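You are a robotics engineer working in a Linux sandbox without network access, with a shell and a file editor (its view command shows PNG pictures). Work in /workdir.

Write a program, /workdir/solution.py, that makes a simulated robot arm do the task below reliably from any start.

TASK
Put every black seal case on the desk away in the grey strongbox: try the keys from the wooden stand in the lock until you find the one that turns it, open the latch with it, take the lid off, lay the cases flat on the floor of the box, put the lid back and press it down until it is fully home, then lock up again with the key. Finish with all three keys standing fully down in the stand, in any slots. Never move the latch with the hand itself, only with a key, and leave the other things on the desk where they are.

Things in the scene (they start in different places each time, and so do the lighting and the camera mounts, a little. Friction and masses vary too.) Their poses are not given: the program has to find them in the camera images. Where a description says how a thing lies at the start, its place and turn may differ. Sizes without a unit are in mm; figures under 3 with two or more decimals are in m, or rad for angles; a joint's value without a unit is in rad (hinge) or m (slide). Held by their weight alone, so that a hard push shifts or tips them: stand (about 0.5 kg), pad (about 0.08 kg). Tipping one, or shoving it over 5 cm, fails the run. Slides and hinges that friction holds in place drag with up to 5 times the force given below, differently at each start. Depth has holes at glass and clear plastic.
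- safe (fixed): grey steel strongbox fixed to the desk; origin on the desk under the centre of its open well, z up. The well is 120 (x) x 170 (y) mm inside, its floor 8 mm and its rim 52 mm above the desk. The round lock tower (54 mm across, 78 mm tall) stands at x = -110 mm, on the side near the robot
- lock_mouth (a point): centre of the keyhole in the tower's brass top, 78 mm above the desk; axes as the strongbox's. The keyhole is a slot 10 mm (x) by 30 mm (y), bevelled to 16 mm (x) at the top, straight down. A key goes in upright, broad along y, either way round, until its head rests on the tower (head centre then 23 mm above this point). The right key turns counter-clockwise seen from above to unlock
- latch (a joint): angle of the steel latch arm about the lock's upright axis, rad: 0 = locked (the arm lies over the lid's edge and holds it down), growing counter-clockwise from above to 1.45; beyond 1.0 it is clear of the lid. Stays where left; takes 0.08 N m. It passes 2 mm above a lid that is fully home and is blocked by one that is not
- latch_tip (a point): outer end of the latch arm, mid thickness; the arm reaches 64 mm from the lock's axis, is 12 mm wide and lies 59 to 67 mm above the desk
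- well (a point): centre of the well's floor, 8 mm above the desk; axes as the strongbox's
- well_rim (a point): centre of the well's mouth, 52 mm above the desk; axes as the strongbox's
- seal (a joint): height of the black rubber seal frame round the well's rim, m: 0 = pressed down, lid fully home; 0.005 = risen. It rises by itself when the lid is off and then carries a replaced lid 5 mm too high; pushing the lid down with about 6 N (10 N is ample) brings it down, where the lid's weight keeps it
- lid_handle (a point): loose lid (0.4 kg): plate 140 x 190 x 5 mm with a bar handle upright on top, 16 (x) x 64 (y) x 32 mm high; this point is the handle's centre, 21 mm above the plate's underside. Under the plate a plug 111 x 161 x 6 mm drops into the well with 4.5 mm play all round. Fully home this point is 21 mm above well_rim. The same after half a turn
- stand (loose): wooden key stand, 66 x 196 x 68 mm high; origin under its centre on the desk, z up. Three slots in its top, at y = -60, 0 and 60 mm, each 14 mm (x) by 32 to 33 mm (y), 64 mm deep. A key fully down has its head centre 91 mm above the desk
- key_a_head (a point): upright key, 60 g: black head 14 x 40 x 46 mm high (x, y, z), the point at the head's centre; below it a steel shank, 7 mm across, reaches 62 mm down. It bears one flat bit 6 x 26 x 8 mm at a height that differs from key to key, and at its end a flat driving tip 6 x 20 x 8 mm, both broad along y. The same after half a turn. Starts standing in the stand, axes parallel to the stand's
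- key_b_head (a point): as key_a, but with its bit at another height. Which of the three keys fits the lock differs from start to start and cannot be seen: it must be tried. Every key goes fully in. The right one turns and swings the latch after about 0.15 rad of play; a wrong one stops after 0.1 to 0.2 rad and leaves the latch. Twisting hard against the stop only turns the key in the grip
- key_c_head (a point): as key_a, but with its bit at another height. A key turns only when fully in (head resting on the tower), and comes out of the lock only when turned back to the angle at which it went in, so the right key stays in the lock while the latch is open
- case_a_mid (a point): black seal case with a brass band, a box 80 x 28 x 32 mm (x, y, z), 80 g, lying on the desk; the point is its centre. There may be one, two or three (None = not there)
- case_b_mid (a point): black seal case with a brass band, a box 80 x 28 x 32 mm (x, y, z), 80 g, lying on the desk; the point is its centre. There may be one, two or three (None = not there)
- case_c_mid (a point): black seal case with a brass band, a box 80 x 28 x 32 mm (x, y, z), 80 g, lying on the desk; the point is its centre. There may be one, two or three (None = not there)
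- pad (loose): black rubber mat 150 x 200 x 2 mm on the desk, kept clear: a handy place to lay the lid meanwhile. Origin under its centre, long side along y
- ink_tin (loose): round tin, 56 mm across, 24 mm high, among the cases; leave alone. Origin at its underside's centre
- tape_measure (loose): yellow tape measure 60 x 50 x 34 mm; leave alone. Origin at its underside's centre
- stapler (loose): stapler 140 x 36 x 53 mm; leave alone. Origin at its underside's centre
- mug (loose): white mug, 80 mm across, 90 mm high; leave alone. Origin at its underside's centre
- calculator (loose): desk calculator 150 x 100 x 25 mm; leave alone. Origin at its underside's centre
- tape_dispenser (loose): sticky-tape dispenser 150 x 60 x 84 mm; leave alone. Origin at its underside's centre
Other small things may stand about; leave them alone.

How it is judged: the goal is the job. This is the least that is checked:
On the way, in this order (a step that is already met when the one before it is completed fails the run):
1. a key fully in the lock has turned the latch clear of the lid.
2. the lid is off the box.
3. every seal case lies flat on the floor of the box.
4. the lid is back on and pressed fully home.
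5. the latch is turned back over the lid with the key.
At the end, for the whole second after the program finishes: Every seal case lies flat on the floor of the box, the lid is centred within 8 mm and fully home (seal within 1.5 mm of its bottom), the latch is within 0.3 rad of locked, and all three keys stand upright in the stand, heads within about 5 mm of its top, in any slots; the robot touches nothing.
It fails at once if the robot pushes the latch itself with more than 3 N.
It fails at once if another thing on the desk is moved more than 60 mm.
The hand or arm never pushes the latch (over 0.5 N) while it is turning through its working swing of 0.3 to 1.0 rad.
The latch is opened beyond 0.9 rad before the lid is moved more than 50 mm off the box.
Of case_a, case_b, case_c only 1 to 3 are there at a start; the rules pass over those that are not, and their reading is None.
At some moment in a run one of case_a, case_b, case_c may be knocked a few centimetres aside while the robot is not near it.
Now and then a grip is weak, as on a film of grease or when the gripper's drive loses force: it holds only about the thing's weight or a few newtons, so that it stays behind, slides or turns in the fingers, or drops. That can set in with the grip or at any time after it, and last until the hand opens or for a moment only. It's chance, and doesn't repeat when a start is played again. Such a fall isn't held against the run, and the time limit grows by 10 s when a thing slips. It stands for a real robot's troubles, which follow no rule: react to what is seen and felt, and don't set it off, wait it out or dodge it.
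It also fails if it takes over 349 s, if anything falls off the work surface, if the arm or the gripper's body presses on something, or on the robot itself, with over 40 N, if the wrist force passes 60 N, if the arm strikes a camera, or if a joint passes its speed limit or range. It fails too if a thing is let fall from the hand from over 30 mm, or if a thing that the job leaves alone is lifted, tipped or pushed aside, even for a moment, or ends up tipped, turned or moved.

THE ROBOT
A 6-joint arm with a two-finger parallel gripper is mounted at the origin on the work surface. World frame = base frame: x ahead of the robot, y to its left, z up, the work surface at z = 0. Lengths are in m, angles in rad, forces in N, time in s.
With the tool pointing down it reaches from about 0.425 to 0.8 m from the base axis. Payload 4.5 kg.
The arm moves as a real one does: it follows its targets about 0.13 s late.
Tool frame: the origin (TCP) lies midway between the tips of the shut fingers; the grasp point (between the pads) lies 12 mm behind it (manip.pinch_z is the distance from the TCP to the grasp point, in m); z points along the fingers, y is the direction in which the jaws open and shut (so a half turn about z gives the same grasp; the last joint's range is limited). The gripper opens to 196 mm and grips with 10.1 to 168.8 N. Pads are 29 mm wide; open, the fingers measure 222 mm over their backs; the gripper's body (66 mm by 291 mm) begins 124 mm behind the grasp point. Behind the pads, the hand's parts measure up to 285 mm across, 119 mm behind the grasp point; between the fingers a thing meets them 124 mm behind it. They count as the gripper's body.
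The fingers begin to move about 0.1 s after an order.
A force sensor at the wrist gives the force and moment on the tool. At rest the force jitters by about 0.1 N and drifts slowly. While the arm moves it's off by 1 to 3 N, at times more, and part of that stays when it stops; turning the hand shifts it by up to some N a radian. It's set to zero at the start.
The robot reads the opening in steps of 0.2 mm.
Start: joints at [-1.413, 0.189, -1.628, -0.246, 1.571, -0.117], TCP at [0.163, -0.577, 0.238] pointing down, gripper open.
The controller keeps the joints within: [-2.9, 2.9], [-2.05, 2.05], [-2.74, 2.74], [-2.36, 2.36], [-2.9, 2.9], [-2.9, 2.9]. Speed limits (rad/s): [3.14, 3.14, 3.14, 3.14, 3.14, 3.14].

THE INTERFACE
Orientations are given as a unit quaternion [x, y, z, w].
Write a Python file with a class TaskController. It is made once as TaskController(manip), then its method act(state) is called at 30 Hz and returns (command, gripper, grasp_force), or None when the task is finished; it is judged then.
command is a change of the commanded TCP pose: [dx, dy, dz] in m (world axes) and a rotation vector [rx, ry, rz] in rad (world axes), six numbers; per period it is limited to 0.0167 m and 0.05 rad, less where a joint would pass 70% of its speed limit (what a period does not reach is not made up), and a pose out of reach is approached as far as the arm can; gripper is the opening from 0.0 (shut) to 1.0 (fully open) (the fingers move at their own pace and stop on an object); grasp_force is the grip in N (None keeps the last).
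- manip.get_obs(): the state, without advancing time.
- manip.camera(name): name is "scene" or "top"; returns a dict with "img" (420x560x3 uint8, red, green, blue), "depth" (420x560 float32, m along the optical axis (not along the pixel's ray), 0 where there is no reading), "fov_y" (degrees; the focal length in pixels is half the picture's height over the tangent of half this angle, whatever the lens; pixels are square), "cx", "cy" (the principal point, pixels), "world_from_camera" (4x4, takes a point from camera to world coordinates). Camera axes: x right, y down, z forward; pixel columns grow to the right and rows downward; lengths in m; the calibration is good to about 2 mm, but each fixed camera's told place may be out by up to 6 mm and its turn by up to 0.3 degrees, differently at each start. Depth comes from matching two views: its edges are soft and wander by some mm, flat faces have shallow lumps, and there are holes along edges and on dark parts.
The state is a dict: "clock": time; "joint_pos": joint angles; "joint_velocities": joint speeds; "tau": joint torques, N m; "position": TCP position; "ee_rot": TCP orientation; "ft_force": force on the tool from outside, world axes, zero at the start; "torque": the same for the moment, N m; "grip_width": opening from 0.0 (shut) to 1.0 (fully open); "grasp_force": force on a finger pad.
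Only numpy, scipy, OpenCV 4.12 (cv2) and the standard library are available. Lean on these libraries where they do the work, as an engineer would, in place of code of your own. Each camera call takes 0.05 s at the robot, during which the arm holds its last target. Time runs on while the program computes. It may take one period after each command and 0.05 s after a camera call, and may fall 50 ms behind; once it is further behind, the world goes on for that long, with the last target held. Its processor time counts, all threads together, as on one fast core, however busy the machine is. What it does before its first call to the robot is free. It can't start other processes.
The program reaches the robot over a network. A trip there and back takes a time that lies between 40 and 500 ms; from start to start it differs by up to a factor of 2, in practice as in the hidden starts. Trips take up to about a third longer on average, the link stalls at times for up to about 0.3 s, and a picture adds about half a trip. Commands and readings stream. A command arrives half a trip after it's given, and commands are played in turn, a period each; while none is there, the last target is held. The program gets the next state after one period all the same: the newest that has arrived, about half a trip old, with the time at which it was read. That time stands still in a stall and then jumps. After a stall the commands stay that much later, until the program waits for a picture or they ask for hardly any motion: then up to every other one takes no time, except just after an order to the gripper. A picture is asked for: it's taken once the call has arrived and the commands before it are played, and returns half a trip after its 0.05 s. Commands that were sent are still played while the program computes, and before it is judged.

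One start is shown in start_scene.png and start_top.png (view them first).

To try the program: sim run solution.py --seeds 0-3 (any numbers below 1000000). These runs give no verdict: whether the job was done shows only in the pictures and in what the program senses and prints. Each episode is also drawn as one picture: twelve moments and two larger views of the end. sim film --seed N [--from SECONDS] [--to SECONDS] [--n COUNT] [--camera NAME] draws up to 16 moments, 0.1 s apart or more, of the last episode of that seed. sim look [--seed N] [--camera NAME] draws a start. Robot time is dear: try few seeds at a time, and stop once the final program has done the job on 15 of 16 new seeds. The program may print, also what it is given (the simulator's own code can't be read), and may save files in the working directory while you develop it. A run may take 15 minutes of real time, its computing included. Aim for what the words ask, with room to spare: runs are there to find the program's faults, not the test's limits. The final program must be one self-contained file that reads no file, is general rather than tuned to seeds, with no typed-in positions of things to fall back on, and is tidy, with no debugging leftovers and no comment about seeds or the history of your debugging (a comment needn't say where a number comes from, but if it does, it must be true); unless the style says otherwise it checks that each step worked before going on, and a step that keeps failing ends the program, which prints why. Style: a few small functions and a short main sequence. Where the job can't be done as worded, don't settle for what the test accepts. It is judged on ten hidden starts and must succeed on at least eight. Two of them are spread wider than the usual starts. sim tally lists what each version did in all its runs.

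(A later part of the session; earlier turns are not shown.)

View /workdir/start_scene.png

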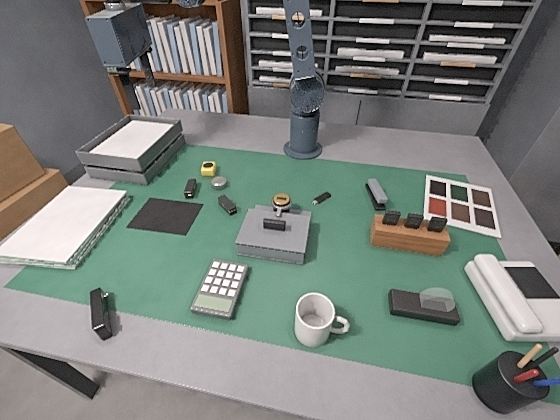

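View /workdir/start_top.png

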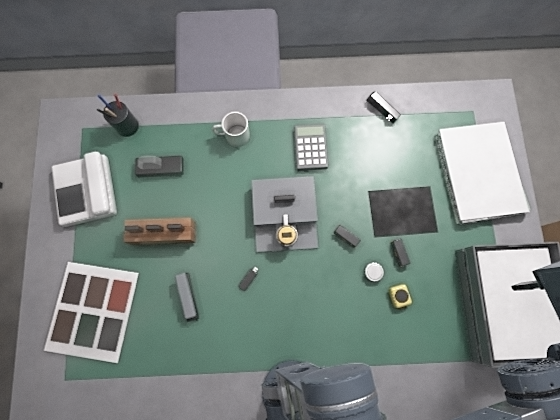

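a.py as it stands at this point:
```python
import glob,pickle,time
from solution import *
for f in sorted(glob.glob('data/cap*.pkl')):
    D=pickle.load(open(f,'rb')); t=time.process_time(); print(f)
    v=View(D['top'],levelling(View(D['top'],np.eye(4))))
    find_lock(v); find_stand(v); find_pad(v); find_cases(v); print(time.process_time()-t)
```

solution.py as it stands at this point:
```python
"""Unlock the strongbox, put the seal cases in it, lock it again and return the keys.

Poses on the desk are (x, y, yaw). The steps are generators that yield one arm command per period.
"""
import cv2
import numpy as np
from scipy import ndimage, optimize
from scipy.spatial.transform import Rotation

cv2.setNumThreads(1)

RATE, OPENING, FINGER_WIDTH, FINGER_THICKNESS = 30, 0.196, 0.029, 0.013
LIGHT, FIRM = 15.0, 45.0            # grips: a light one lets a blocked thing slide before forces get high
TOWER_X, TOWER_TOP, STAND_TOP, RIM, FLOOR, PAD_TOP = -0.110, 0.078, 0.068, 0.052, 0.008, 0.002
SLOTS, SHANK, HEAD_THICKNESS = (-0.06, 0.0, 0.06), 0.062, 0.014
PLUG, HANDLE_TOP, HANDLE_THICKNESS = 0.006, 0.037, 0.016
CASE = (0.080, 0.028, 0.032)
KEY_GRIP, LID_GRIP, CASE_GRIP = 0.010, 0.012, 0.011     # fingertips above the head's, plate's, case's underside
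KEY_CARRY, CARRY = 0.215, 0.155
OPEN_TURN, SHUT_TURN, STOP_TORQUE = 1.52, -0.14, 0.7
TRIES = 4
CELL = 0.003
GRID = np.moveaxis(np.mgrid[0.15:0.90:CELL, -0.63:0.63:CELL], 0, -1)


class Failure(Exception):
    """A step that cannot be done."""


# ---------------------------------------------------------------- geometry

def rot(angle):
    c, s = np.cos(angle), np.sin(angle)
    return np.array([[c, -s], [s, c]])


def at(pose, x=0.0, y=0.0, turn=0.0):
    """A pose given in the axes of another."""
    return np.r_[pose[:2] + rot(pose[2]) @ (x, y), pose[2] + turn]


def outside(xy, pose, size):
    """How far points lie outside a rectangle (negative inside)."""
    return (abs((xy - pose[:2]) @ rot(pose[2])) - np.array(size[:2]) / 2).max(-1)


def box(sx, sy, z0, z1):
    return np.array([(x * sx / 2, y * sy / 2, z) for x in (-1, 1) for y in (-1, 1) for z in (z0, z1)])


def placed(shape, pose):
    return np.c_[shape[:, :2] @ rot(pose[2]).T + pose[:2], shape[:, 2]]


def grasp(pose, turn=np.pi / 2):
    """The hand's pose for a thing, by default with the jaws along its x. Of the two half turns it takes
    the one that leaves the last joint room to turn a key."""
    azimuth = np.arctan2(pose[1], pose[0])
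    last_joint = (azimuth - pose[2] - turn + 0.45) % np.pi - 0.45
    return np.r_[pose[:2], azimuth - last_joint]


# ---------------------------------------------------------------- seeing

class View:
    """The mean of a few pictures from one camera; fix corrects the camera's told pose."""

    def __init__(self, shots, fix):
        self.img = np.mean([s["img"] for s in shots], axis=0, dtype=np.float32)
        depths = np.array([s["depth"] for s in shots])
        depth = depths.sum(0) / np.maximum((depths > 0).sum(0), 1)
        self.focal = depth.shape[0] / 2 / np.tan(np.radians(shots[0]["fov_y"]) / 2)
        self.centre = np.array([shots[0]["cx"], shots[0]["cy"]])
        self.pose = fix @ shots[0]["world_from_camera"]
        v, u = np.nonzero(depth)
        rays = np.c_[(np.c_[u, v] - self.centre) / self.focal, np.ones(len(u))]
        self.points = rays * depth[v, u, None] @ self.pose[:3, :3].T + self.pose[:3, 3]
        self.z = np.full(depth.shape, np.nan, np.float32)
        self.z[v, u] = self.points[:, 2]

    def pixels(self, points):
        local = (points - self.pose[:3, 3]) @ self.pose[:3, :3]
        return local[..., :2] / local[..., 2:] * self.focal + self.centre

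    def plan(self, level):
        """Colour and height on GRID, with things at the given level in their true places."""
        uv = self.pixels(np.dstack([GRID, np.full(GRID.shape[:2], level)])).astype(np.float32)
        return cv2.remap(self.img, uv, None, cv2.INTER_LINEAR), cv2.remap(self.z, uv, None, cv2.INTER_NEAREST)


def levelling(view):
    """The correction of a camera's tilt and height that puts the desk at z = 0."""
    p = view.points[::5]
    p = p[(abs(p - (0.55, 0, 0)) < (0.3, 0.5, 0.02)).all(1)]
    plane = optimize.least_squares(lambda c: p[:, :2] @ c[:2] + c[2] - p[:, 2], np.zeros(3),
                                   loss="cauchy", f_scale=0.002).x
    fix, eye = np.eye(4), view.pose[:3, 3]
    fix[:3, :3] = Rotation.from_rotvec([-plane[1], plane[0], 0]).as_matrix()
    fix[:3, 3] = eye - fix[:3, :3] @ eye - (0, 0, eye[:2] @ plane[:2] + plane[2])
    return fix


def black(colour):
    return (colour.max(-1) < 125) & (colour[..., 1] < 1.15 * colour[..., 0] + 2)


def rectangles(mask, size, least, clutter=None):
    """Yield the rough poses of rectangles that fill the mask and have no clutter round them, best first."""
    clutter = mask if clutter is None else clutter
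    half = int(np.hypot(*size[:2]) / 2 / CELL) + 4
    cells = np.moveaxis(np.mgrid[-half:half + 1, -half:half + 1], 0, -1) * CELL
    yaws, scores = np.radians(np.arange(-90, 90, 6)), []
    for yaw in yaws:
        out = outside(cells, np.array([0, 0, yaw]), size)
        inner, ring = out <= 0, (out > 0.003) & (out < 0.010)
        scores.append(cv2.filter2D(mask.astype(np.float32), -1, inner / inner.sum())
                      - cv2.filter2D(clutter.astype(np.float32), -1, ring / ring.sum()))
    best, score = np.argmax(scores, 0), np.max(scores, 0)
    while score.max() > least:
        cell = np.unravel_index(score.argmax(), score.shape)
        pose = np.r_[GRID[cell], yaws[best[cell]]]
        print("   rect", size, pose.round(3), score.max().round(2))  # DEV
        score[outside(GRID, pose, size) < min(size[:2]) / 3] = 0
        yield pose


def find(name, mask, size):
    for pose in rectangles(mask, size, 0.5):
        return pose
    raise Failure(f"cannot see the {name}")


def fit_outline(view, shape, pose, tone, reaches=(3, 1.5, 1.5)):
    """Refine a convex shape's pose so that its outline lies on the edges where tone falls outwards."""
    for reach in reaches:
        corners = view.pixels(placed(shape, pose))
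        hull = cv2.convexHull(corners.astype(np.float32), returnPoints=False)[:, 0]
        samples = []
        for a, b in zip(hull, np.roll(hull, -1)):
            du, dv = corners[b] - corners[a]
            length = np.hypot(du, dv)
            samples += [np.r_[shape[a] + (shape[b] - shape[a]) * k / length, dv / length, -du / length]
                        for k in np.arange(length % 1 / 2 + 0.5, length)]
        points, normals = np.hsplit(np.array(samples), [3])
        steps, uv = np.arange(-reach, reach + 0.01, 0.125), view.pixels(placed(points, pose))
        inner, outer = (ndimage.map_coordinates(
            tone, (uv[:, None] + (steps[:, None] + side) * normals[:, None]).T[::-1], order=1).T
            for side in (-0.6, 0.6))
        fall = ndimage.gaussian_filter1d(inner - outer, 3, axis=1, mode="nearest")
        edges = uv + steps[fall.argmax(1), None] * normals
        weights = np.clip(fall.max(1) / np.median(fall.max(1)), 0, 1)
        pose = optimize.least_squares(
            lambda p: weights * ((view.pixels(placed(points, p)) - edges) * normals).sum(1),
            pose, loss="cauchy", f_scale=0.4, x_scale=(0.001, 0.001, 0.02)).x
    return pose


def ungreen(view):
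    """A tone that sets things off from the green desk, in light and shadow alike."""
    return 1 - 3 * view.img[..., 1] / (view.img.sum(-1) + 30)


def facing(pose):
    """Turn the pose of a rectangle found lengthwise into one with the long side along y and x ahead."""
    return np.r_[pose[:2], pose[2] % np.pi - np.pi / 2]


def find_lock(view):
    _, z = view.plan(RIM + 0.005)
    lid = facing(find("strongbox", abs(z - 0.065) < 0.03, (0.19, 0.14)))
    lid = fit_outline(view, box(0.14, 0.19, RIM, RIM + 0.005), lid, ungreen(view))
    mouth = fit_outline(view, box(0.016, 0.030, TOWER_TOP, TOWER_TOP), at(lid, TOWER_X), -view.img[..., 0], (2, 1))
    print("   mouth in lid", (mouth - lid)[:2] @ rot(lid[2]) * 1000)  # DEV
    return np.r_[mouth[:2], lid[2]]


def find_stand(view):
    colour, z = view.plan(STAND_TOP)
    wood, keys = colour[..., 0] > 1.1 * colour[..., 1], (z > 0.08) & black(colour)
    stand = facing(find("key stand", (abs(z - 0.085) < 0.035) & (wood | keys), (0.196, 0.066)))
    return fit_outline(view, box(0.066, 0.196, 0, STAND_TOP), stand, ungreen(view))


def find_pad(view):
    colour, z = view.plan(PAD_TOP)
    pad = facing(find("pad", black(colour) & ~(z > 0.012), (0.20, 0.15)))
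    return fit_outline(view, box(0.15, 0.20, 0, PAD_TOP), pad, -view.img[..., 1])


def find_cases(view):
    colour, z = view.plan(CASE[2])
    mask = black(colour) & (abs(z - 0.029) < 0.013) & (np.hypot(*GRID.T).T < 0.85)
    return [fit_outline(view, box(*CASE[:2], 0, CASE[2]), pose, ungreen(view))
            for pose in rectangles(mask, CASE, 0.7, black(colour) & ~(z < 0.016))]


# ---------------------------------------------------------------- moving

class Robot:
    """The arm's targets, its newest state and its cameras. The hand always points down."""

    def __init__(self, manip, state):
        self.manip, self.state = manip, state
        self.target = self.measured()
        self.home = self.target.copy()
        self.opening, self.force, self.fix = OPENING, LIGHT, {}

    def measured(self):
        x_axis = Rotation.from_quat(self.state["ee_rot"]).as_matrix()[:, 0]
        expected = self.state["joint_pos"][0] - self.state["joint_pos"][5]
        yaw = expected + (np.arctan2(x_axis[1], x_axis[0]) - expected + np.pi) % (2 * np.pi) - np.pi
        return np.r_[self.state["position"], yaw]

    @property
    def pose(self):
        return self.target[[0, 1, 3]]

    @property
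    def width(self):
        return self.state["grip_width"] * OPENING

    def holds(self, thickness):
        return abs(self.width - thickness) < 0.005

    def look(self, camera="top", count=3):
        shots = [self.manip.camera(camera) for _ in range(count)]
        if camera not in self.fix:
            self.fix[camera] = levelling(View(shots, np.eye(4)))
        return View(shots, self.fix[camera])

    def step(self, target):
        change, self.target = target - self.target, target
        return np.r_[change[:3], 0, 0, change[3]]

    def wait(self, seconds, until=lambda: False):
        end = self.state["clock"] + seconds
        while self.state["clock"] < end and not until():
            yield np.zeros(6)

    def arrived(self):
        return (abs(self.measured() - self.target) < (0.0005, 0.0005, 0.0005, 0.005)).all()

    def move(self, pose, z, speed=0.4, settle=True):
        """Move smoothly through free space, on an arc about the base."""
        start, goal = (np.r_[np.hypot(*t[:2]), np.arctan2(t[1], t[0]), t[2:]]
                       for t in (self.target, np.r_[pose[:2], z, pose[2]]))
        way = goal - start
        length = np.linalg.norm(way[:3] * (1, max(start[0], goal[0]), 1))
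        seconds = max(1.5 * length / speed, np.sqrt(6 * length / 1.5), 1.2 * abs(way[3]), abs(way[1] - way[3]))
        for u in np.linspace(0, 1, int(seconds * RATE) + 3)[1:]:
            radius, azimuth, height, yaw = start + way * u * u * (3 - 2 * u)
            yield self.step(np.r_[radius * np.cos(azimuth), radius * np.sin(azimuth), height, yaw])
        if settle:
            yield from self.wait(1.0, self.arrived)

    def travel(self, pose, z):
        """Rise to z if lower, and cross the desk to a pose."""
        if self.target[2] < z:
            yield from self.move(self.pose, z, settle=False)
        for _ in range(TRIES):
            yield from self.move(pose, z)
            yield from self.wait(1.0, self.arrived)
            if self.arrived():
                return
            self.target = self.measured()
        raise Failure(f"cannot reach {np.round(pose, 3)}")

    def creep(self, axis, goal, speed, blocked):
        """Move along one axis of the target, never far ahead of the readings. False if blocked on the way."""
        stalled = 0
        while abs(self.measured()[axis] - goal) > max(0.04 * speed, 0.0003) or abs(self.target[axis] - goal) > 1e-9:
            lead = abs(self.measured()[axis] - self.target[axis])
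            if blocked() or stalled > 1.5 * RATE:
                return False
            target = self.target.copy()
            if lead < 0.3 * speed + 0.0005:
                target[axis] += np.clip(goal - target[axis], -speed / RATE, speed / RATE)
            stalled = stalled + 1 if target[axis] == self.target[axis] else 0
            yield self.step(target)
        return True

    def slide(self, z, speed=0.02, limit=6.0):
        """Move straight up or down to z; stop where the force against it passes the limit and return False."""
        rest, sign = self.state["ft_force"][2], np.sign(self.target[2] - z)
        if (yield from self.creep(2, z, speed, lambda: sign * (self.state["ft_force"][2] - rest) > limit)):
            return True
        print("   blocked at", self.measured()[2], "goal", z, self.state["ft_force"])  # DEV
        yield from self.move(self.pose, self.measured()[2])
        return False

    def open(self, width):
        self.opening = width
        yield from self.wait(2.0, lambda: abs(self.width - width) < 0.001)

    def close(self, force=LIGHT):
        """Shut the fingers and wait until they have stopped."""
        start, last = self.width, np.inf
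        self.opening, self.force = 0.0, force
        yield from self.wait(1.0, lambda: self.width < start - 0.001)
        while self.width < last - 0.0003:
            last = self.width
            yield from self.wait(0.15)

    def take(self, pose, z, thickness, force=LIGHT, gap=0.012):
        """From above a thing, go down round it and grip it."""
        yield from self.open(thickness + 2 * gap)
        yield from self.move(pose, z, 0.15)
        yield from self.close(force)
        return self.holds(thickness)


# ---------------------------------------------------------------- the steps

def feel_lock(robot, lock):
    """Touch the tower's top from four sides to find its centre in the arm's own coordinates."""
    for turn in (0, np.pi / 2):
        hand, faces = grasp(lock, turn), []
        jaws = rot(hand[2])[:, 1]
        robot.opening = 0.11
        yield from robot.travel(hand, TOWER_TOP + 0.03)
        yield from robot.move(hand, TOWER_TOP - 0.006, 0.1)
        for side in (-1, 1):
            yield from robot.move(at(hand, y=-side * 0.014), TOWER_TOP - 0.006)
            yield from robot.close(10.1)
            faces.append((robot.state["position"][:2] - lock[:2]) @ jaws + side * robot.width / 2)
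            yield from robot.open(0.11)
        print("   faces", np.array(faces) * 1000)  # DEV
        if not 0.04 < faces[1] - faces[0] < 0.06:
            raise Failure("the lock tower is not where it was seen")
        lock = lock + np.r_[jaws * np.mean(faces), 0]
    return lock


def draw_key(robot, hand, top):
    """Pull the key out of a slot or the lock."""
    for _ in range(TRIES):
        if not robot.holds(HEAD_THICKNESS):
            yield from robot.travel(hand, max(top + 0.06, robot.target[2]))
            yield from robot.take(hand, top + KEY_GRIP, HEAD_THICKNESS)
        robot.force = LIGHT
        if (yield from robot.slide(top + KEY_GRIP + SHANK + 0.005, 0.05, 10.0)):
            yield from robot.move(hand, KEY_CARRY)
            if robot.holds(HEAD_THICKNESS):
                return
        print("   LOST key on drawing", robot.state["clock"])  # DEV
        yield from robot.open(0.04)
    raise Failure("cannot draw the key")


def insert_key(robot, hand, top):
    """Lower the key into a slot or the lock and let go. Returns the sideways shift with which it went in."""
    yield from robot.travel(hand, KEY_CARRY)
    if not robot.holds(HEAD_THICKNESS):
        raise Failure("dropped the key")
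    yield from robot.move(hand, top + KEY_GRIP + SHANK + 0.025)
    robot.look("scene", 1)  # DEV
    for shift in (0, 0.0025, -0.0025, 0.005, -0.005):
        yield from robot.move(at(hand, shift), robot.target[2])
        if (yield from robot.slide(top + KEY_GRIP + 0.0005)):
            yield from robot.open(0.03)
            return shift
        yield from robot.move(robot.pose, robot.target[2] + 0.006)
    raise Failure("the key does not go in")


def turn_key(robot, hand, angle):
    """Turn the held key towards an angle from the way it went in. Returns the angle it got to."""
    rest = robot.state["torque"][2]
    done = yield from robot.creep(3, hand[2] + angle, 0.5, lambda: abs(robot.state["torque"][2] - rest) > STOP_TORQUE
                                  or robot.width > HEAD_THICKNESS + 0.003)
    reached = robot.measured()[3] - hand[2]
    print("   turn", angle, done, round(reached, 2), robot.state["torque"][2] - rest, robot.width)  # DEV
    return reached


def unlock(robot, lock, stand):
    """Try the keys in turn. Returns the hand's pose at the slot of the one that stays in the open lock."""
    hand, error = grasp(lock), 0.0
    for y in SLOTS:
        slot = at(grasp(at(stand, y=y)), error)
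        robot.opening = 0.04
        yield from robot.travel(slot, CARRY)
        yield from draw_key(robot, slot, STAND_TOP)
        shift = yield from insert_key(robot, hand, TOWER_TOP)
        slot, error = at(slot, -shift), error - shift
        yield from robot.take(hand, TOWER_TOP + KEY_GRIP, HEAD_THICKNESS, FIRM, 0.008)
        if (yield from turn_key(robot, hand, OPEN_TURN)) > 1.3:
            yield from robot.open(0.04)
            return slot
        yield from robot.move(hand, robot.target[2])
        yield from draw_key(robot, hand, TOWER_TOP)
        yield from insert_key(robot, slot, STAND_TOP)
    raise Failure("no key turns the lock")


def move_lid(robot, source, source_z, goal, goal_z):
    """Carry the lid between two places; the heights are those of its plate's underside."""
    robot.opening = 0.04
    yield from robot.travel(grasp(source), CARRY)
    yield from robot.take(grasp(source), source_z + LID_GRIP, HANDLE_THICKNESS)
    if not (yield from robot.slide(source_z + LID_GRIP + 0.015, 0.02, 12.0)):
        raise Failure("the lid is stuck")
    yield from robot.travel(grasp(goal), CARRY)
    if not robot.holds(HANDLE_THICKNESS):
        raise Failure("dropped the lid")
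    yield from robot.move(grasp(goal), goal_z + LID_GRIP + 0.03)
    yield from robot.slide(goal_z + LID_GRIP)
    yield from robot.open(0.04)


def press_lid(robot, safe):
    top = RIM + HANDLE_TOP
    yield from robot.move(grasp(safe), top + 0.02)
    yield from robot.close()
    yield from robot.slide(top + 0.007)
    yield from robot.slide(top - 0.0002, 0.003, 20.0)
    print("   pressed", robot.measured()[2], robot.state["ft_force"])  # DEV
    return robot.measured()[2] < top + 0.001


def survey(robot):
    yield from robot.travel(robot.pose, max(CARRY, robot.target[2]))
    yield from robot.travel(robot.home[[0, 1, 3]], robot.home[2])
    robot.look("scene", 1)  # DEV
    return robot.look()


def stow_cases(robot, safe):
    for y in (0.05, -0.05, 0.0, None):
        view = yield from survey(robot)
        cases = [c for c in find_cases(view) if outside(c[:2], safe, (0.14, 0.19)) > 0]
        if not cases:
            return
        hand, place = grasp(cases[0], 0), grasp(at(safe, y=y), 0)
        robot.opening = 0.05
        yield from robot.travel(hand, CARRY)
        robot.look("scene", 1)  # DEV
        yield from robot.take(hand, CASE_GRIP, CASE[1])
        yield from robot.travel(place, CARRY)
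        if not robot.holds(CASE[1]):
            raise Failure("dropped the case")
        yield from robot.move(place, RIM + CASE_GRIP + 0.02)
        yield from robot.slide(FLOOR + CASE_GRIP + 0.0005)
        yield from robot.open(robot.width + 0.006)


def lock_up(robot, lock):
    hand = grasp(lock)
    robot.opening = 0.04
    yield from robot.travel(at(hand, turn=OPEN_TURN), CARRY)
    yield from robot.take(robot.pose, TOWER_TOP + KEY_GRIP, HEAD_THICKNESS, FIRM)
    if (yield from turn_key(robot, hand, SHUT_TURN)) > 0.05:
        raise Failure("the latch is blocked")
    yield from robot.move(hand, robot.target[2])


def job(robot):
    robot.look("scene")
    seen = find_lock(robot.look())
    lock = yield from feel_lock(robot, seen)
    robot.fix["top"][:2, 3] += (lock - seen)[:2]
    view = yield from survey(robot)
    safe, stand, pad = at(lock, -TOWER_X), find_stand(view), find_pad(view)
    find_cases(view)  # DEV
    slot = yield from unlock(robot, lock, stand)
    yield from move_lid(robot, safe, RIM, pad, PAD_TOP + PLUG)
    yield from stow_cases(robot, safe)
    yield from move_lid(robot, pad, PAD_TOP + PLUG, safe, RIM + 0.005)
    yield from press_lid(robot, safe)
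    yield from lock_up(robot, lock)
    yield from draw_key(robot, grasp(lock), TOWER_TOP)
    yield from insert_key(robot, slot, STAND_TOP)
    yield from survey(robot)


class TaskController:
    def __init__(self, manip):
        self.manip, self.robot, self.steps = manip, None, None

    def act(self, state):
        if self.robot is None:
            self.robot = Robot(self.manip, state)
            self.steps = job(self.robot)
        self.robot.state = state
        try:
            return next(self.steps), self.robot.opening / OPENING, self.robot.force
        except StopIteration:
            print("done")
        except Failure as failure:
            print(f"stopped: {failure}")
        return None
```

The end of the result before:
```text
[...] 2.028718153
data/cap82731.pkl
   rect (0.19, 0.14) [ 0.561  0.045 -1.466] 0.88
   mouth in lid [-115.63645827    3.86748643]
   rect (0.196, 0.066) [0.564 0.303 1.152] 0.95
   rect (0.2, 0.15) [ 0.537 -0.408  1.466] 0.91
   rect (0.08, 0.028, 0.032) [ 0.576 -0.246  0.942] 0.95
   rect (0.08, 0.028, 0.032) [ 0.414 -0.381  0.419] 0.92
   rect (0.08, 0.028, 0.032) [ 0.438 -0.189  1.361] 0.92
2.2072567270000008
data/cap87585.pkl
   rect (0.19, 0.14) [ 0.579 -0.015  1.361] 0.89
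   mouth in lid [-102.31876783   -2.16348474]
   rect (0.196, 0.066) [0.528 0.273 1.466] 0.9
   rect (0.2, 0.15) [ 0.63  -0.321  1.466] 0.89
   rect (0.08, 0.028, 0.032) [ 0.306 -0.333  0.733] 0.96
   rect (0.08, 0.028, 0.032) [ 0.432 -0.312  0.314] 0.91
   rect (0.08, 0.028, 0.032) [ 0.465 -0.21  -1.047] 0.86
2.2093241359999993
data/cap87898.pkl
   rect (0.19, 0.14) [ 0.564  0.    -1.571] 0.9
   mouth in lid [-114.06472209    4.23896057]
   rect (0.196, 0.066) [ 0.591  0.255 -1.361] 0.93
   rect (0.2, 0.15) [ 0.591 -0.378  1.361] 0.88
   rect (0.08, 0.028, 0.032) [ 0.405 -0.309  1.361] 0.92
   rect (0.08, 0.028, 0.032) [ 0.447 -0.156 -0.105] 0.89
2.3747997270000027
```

```bash
cd /workdir; cat > a.py <<'E'
import glob,pickle,time
from solution import *
tiles=[]
for f in sorted(glob.glob('data/cap*.pkl')):
    D=pickle.load(open(f,'rb'))
    v=View(D['top'],levelling(View(D['top'],np.eye(4))))
    _, z = v.plan(RIM + 0.005)
    lid = facing(find("strongbox", abs(z - 0.065) < 0.03, (0.19, 0.14)))
    lid = fit_outline(v, box(0.14, 0.19, RIM, RIM + 0.005), lid, ungreen(v))
    m=find_lock(v)
    c=v.pixels(np.r_[at(lid,-.03)[:2],.06]).astype(int)-50
    im=cv2.resize(v.img[c[1]:c[1]+100,c[0]:c[0]+100,::-1].astype(np.uint8),None,fx=4.5,fy=4.5,interpolation=cv2.INTER_CUBIC)
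    for sh,p,col in((box(.14,.19,.052,.057),lid,(0,0,255)),(box(.016,.03,.078,.078),m,(255,0,0)),(box(.016,.064,.057,.089),lid,(0,0,255))):
        cv2.polylines(im,[(cv2.convexHull(((v.pixels(placed(sh,p))-c+.5)*4.5-.5).astype(np.float32))*16).astype(np.int32)],True,col,1,cv2.LINE_AA,4)
    tiles.append(im)
cv2.imwrite('v.png',np.vstack([np.hstack(tiles[i:i+4]) for i in(0,4,8)]))
E
python3 a.py >/dev/null
```

View /workdir/v.png

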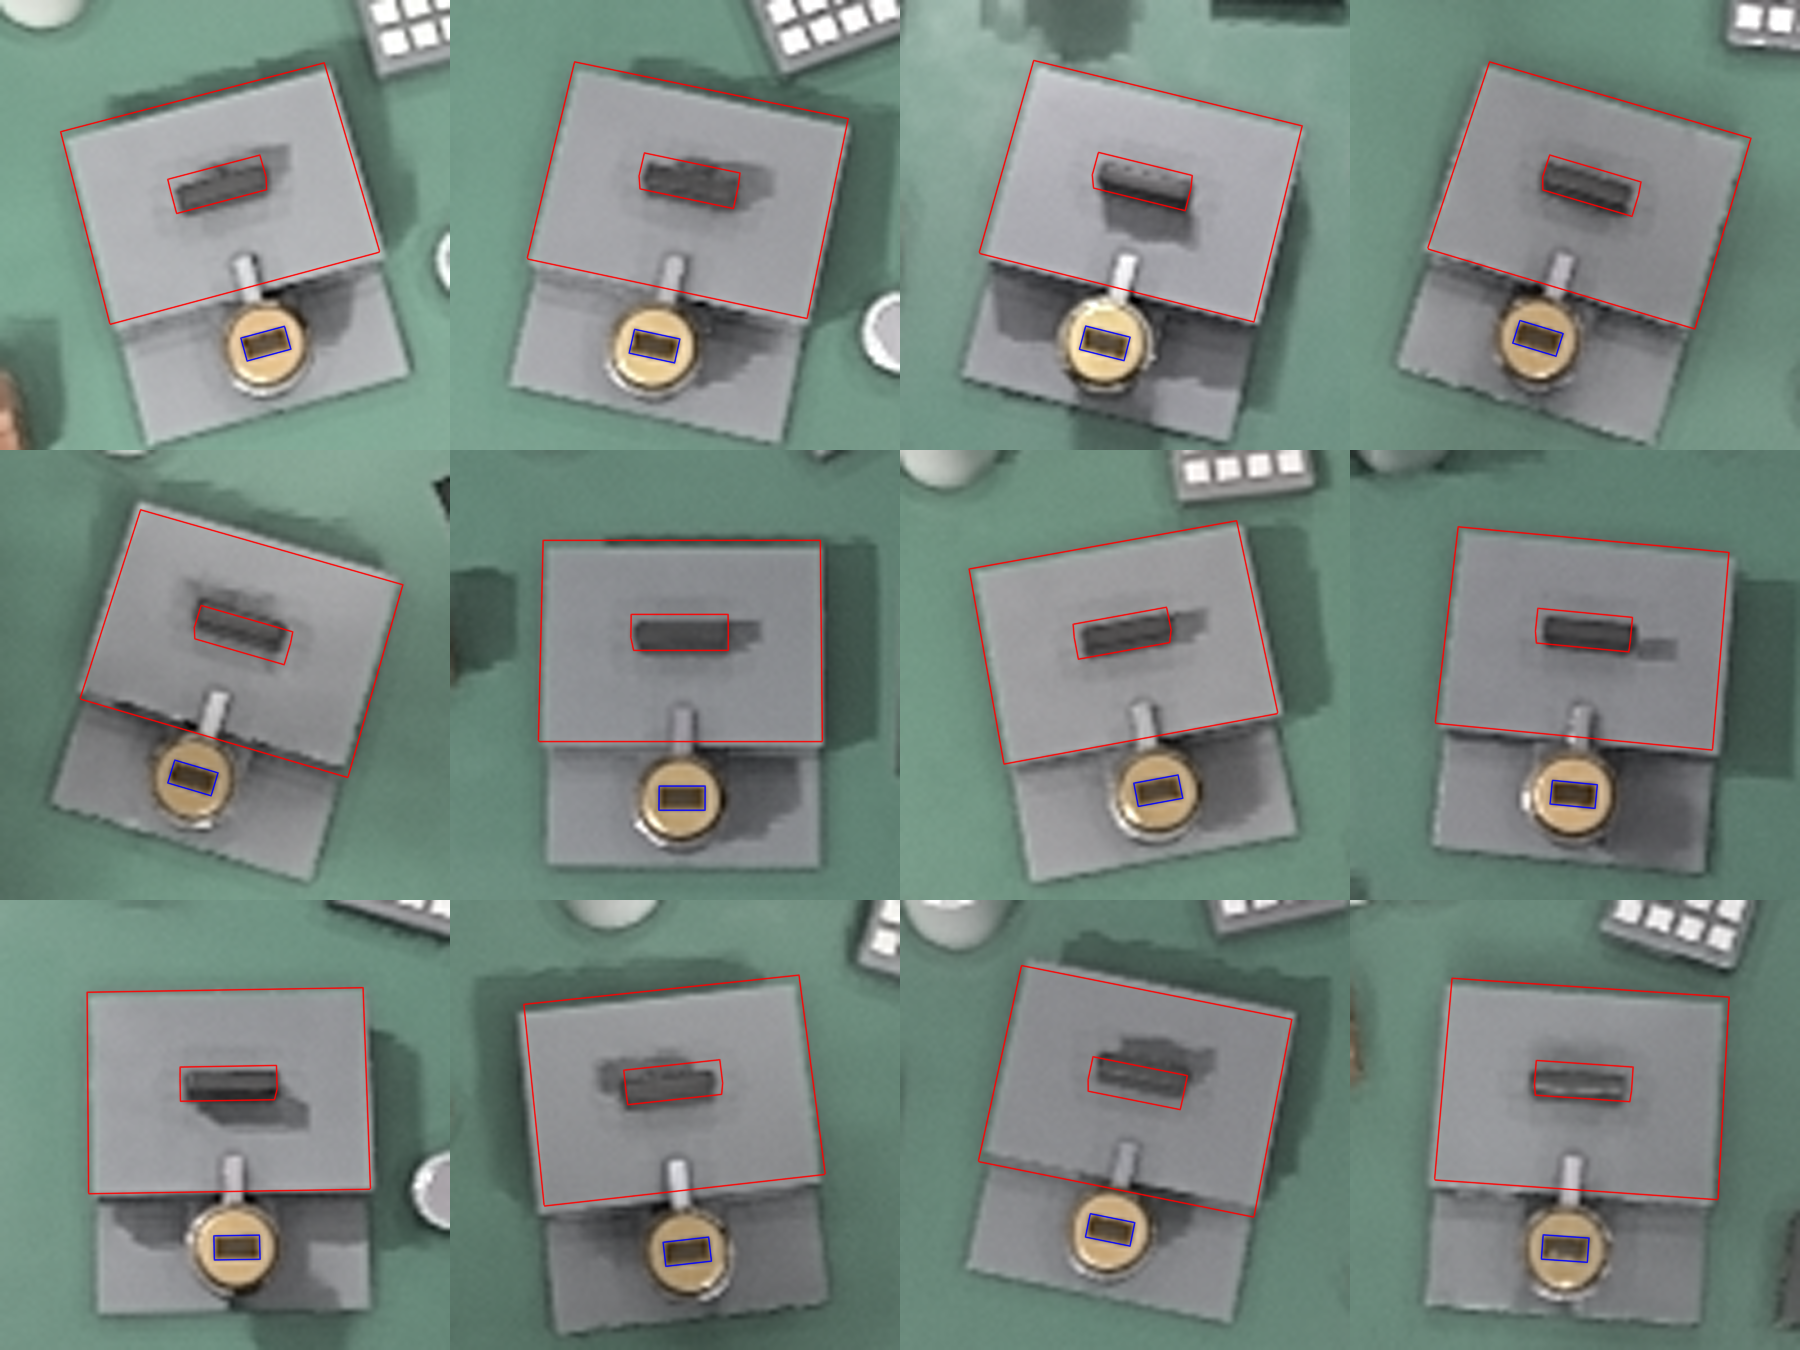

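```bash
cd /workdir; python3 - <<'E'
s=open('solution.py').read()
s=s.replace("    return 1 - 3 * view.img[..., 1] / (view.img.sum(-1) + 30)","    return (view.img[..., 0] - view.img[..., 1]) / (view.img.sum(-1) + 30)")
open('solution.py','w').write(s)
E
cat > a.py <<'E'
import glob,pickle,time,io,contextlib
from solution import *
np.set_printoptions(precision=1,suppress=True,linewidth=200)
tiles=[]
def rel(a,b): return np.r_[(a-b)[:2]@rot(b[2])*1000,np.degrees(a[2]-b[2])]
for f in sorted(glob.glob('data/cap*.pkl')):
  with contextlib.redirect_stdout(io.StringIO()):
    D=pickle.load(open(f,'rb'))
    v=View(D['top'],levelling(View(D['top'],np.eye(4))))
    m=find_lock(v); S=find_stand(v); C=find_cases(v)
  r,g,b=np.moveaxis(v.img,-1,0); s=r+g+b+30
  tones=[(r-g)/s,(r+b-2*g)/s,r-g]
  print(f,'lid',*[rel(m,fit_outline(v, box(0.14, 0.19, RIM, RIM + 0.005),at(m,.11),t)) for t in tones])
  print('  stand',*[rel(fit_outline(v, box(0.066, 0.196, 0, STAND_TOP),S,t),S) for t in tones[1:]+[(r-b)/s]],'keys',*[rel(fit_outline(v,box(.014,.04,.068,.114),at(S,y=y),-r,(1.5,1)),at(S,y=y)) for y in SLOTS])
  print('  case',*[rel(fit_outline(v, box(.08,.028,0,.032),C[0],t),C[0]) for t in tones[1:]+[-g]])
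  row=[]
  for P,shapes in((S,[(box(.066,.196,0,.068),S)]+[(box(.014,.04,.068,.114),at(S,y=y)) for y in SLOTS]),(C[0],[(box(.08,.028,0,.032),c) for c in C])):
    c=v.pixels(np.r_[P[:2],.04]).astype(int)-(45,25)
    im=cv2.resize(v.img[c[1]:c[1]+50,c[0]:c[0]+90,::-1].astype(np.uint8),None,fx=5,fy=5,interpolation=cv2.INTER_CUBIC)
    for sh,p in shapes:
        cv2.polylines(im,[(cv2.convexHull(((v.pixels(placed(sh,p))-c+.5)*5-.5).astype(np.float32))*16).astype(np.int32)],True,(0,255,255),1,cv2.LINE_AA,4)
    row.append(im)
  tiles.append(np.vstack(row))
cv2.imwrite('v.png',np.vstack([np.hstack(tiles[i:i+4]) for i in(0,4,8)]))
E
python3 a.py
```

View /workdir/v.png

```text
data/cap0.pkl lid [-111.6   -0.2   -0. ] [-111.7   -0.3   -0. ] [-111.6   -0.3    0.1]
  stand [ 0.1 -0.1 -0.1] [ 1.  -0.4 -0.5] [2.2 0.3 1.1] keys [-2.6 -2.  -6.7] [-1.4 -1.2 -4.2] [-0.9 -1.3 -0.5]
  case [-0.2 -0.2 -0.3] [ 2.6 -1.3 -0.5] [ 2.6 -2.7 -0.4]
data/cap1.pkl lid [-110.4    0.3   -0. ] [-110.5    0.4   -0. ] [-110.3    0.2    0.1]
  stand [ 0.1 -0.2 -0.2] [-0.9 -0.6  0. ] [-0.1  0.1  0.2] keys [-2.8 -0.2 -0. ] [-2.6 -1.4 -2.4] [-2.7 -4.1  0.1]
  case [ 1.  -0.1 -0. ] [-0.4 -0.8  0.2] [ 1.8 -4.   1.2]
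data/cap47574.pkl lid [-110.8    0.2    0. ] [-110.8    0.2    0. ] [-110.6    0.6   -0.1]
  stand [-0.3  0.  -0.3] [-0.8 -0.3 -0.2] [-0.1  0.3  0.3] keys [-1.4 -0.4 -5.1] [-3.1 -0.9 -2.6] [-2.7 -0.   0.4]
  case [-0.1 -0.3  0.8] [-5.2 -0.  -8.4] [-5.   0.9 -8. ]
data/cap51834.pkl lid [-109.8    0.     0. ] [-109.8   -0.     0. ] [-109.6   -0.4    0.2]
  stand [-0.  -0.5 -0.1] [-0.6 -0.7 -0.2] [-0.4  0.3  0.1] keys [-2.2 -2.1 -0.9] [-2.  -2.3 -1.3] [-2.2 -2.   0. ]
  case [-0.3  0.1  0.5] [ 4.9 -4.   0.2] [ 4.5 -4.4  1.3]
data/cap57740.pkl lid [-111.    -0.3   -0. ] [-111.1   -0.4   -0. ] [-111.1   -0.6    0.1]
  stand [-0.4 -0.5 -0.2] [-0.8 -1.1 -0.5] [ 0.4  0.4 -0.2] keys [-2.7 -3.3 -2. ] [-2.1 -3.4 -2.7] [-1.6 -4.7 -1.1]
  case [-0.1 -0.2 -0.5] [ 2.8 -1.5  6.7] [3.8 0.1 7.7]
data/cap60731.pkl lid [-109.9   -0.9    0. ] [-109.9   -1.     0. ] [-110.8   -0.1   -0.2]
  stand [-0.9 -0.4  0. ] [-1.1 -1.  -0.1] [ 0.1  0.1 -0. ] keys [-2.6  0.4 -1. ] [-2.5 -1.2 -0.1] [-2.5 -4.4 -1. ]
  case [ 0.  -0.1 -0.1] [ 1.9 -0.5  5.4] [ 1.3 -0.2  7.7]
data/cap61144.pkl lid [-110.3   -0.3    0. ] [-110.3   -0.4    0. ] [-110.1   -0.2    0.1]
  stand [-0.9  0.   0. ] [-1.2 -0.4 -0.1] [ 0.2  0.6 -0. ] keys [-2.9 -1.5  0.3] [-2.9 -3.7  0.5] [-3.2 -2.4 -0.6]
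  case [-0.2 -0.2  0.7] [ 4.3  0.1 -1.9] [ 3.9 -6.6  5.2]
data/cap62207.pkl lid [-111.8    1.1    0. ] [-112.     1.3    0. ] [-111.8   -1.2    0. ]
  stand [ 1.2  0.  -0.6] [ 0.4  0.8 -0.4] [-0.5 -0.2  0.3] keys [-1.5 -0.4 -0.8] [-1.8 -1.3 -1.8] [-0.8  1.1 -2. ]
  case [ 0.5 -0.2 -0.3] [ 3.9 -0.4 -0.4] [ 3.  -5.   0.2]
data/cap75237.pkl lid [-110.7   -0.7   -0. ] [-110.8   -0.7   -0. ] [-110.4   -0.7    0.1]
  stand [-2.2  0.6  1.4] [-0.8  0.3  0. ] [-0.2 -0.4  0. ] keys [-2.3 -0.5  0.1] [-1.8 -0.9 -2.1] [-0.8  0.2 -1.7]
  case [-0.  -0.   0.3] [ 3.8  0.3 -6.3] [ 3.  -0.6 -6.9]
data/cap82731.pkl lid [-111.6   -1.6   -0. ] [-111.6   -1.6   -0. ] [-111.1   -1.1    0.2]
  stand [-0.4 -0.5  0. ] [-1.  -0.8 -0.1] [ 0.4  1.6 -0. ] keys [-2.9 -1.4 -1.7] [-3.  -2.1  0.1] [-2.9 -2.  -1.7]
  case [ 0.7  1.1 -2. ] [  2.5  -1.  -10.3] [  3.7  -0.5 -11.5]
data/cap87585.pkl lid [-110.    -0.1    0. ] [-110.1   -0.1    0. ] [-109.6    0.4   -0.1]
  stand [-0.  -0.2 -0. ] [ 0.6 -0.8 -0.4] [2.  0.8 1.5] keys [-1.5 -1.4 -0.3] [-1.  -0.4  2.9] [-1.1 -0.9  3.1]
  case [-0.3 -0.2  0.2] [ 5.3  0.8 -8.3] [ 5.6  1.  -7.6]
data/cap87898.pkl lid [-110.7    0.2    0. ] [-110.8    0.1    0. ] [-110.4    0.1    0.2]
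  stand [-0.3  0.4 -0.1] [-0.6  0.2 -0.1] [ 0.8 -0.7  0.2] keys [-1.6 -0.2 -0.3] [-2.  -0.3 -0.4] [-1.9 -1.4 -1.5]
  case [-0.1  0.1  0.3] [-4.8 -0.7 -6.2] [-5.4 -0.7 -6.7]
```

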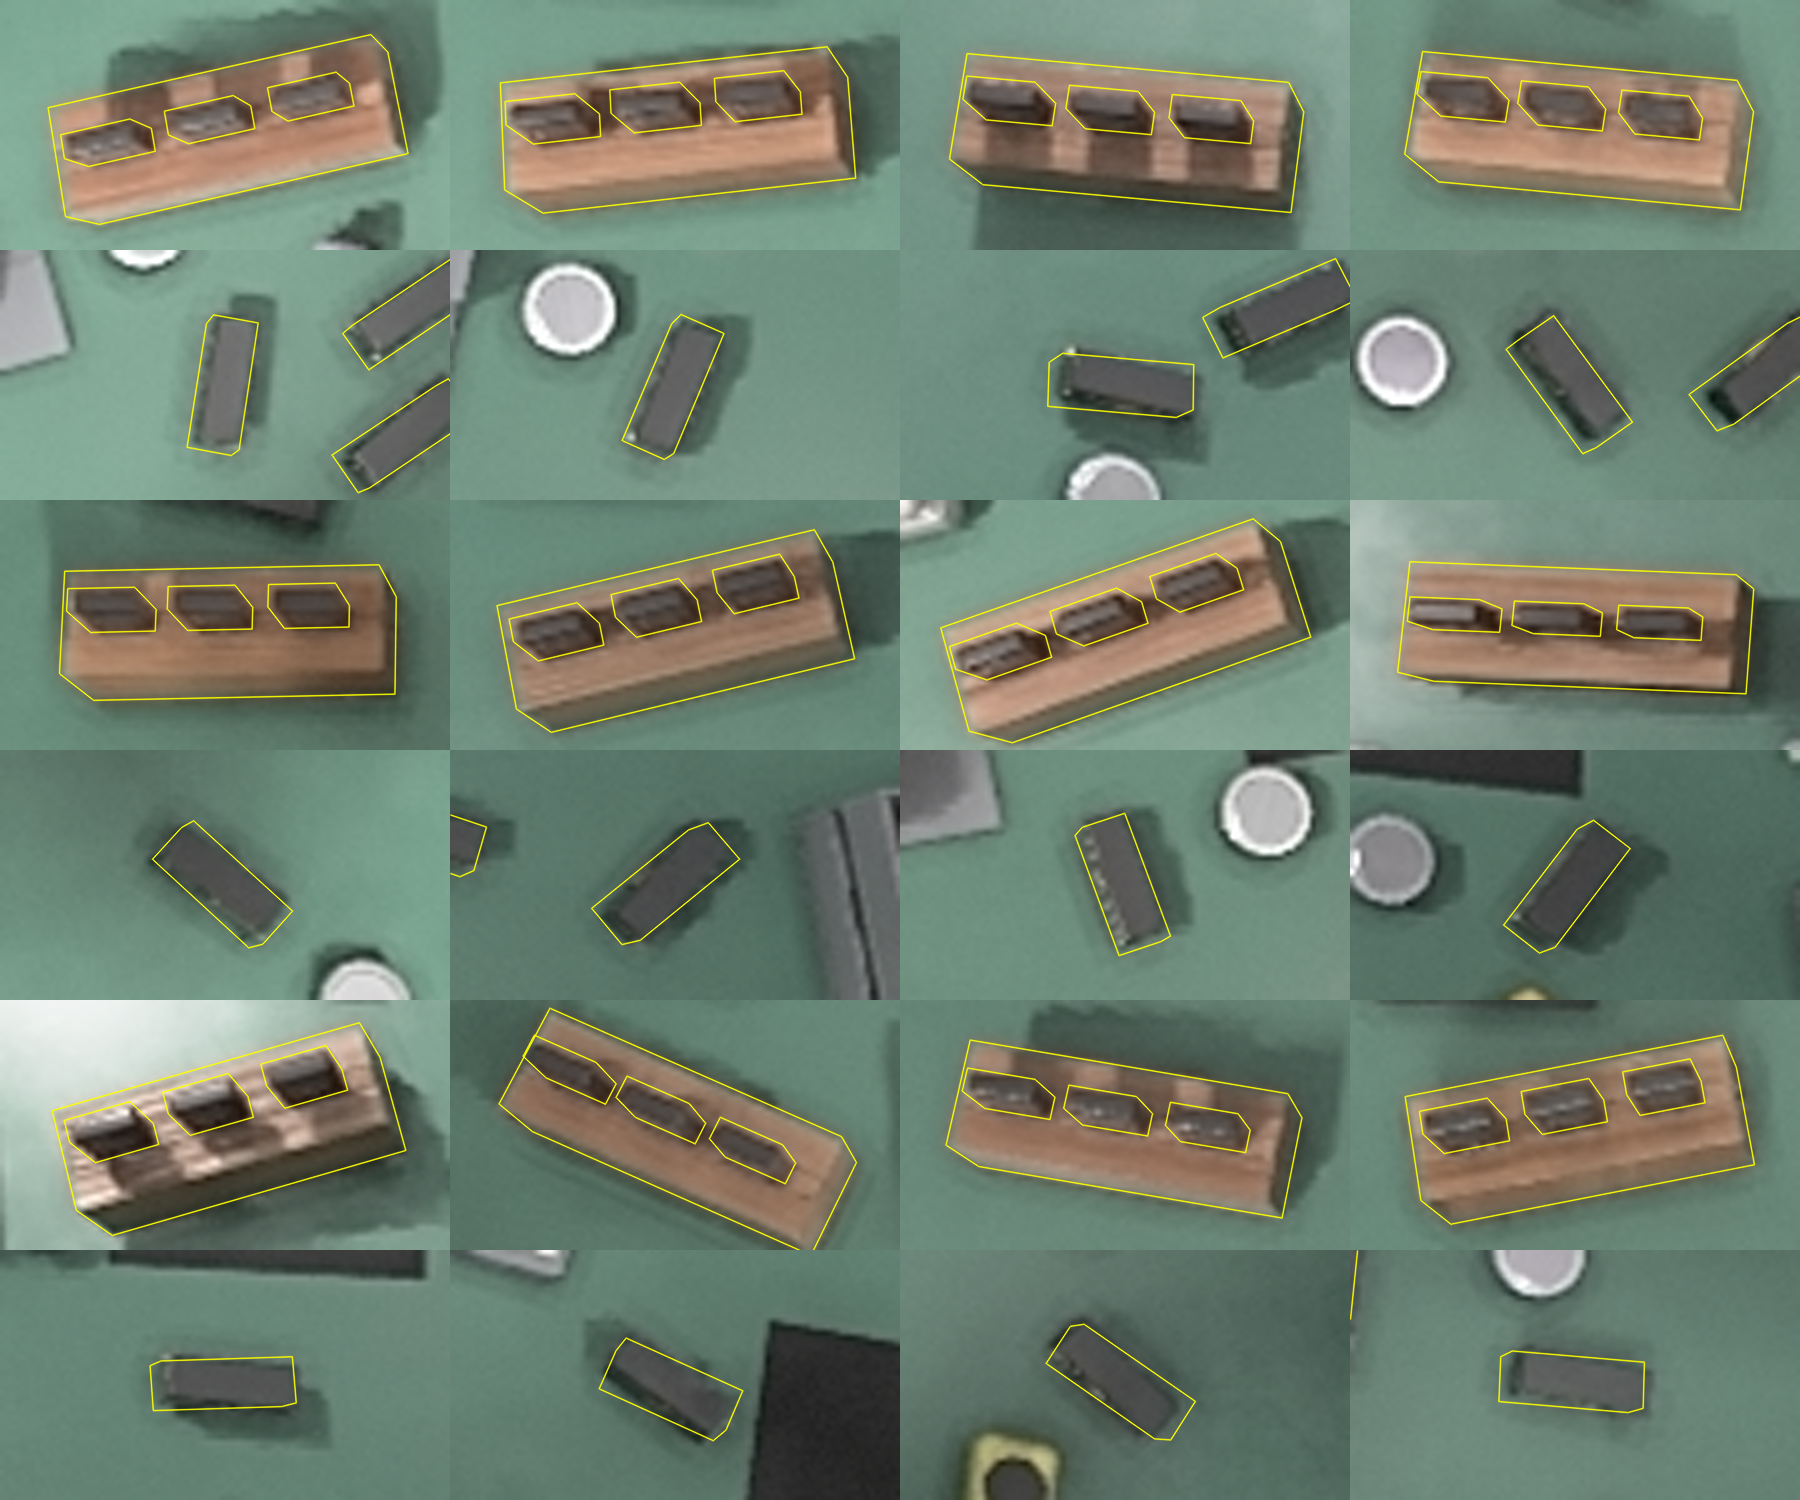

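```bash
cd /workdir; sed -i 's/pose, ungreen(view))$/pose, -view.img[..., 1], (2, 1.5, 1))/' solution.py; grep -n "ungreen\|(2, 1.5, 1)" solution.py; cat solution.py log.py > dev.py; time sim run dev.py --seeds 0
```

```text
158:def ungreen(view):
171:    lid = fit_outline(view, box(0.14, 0.19, RIM, RIM + 0.005), lid, ungreen(view))
181:    return fit_outline(view, box(0.066, 0.196, 0, STAND_TOP), stand, ungreen(view))
193:    return [fit_outline(view, box(*CASE[:2], 0, CASE[2]), pose, -view.img[..., 1], (2, 1.5, 1))
seed 0: ran (88.4 s, 1.65 s of it while the program computed)
  peaks (forces smoothed over 0.04 s; joint_speed as a share of its limit): {'wrist_N': 29.81, 'joint_speed': 0.39}
  printed:
       rect (0.19, 0.14) [ 0.573 -0.009  1.361] 0.88
       mouth in lid [-110.52961128    0.29212592]
    0.0 feel_lock
       faces [-22.16511552  23.42581923]
       faces [-27.13865943  18.48569914]
    16.1 survey
       rect (0.196, 0.066) [ 0.558  0.318 -1.466] 0.94
       rect (0.2, 0.15) [ 0.621 -0.309 -1.257] 0.91
       rect (0.08, 0.028, 0.032) [ 0.426 -0.213 -0.524] 0.87
    21.0 unlock
       turn 1.52 True 1.5 -0.3663672380250212 0.01374792875318066
    43.4 move_lid
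    54.3 stow_cases
       rect (0.08, 0.028, 0.032) [ 0.438 -0.261 -0.419] 0.96
       rect (0.08, 0.028, 0.032) [ 0.621 -0.315 -1.152] 0.72
       rect (0.08, 0.028, 0.032) [ 0.582  0.039 -0.314] 0.82
       rect (0.08, 0.028, 0.032) [ 0.621 -0.315 -1.257] 0.73
    stopped: dropped the case
    87.0
    LOG 68284
seed 0 drawn, picture: /workdir/pics/film_14_0.png
1 run

real	1m33.926s
user	0m0.037s
sys	0m0.004s
```

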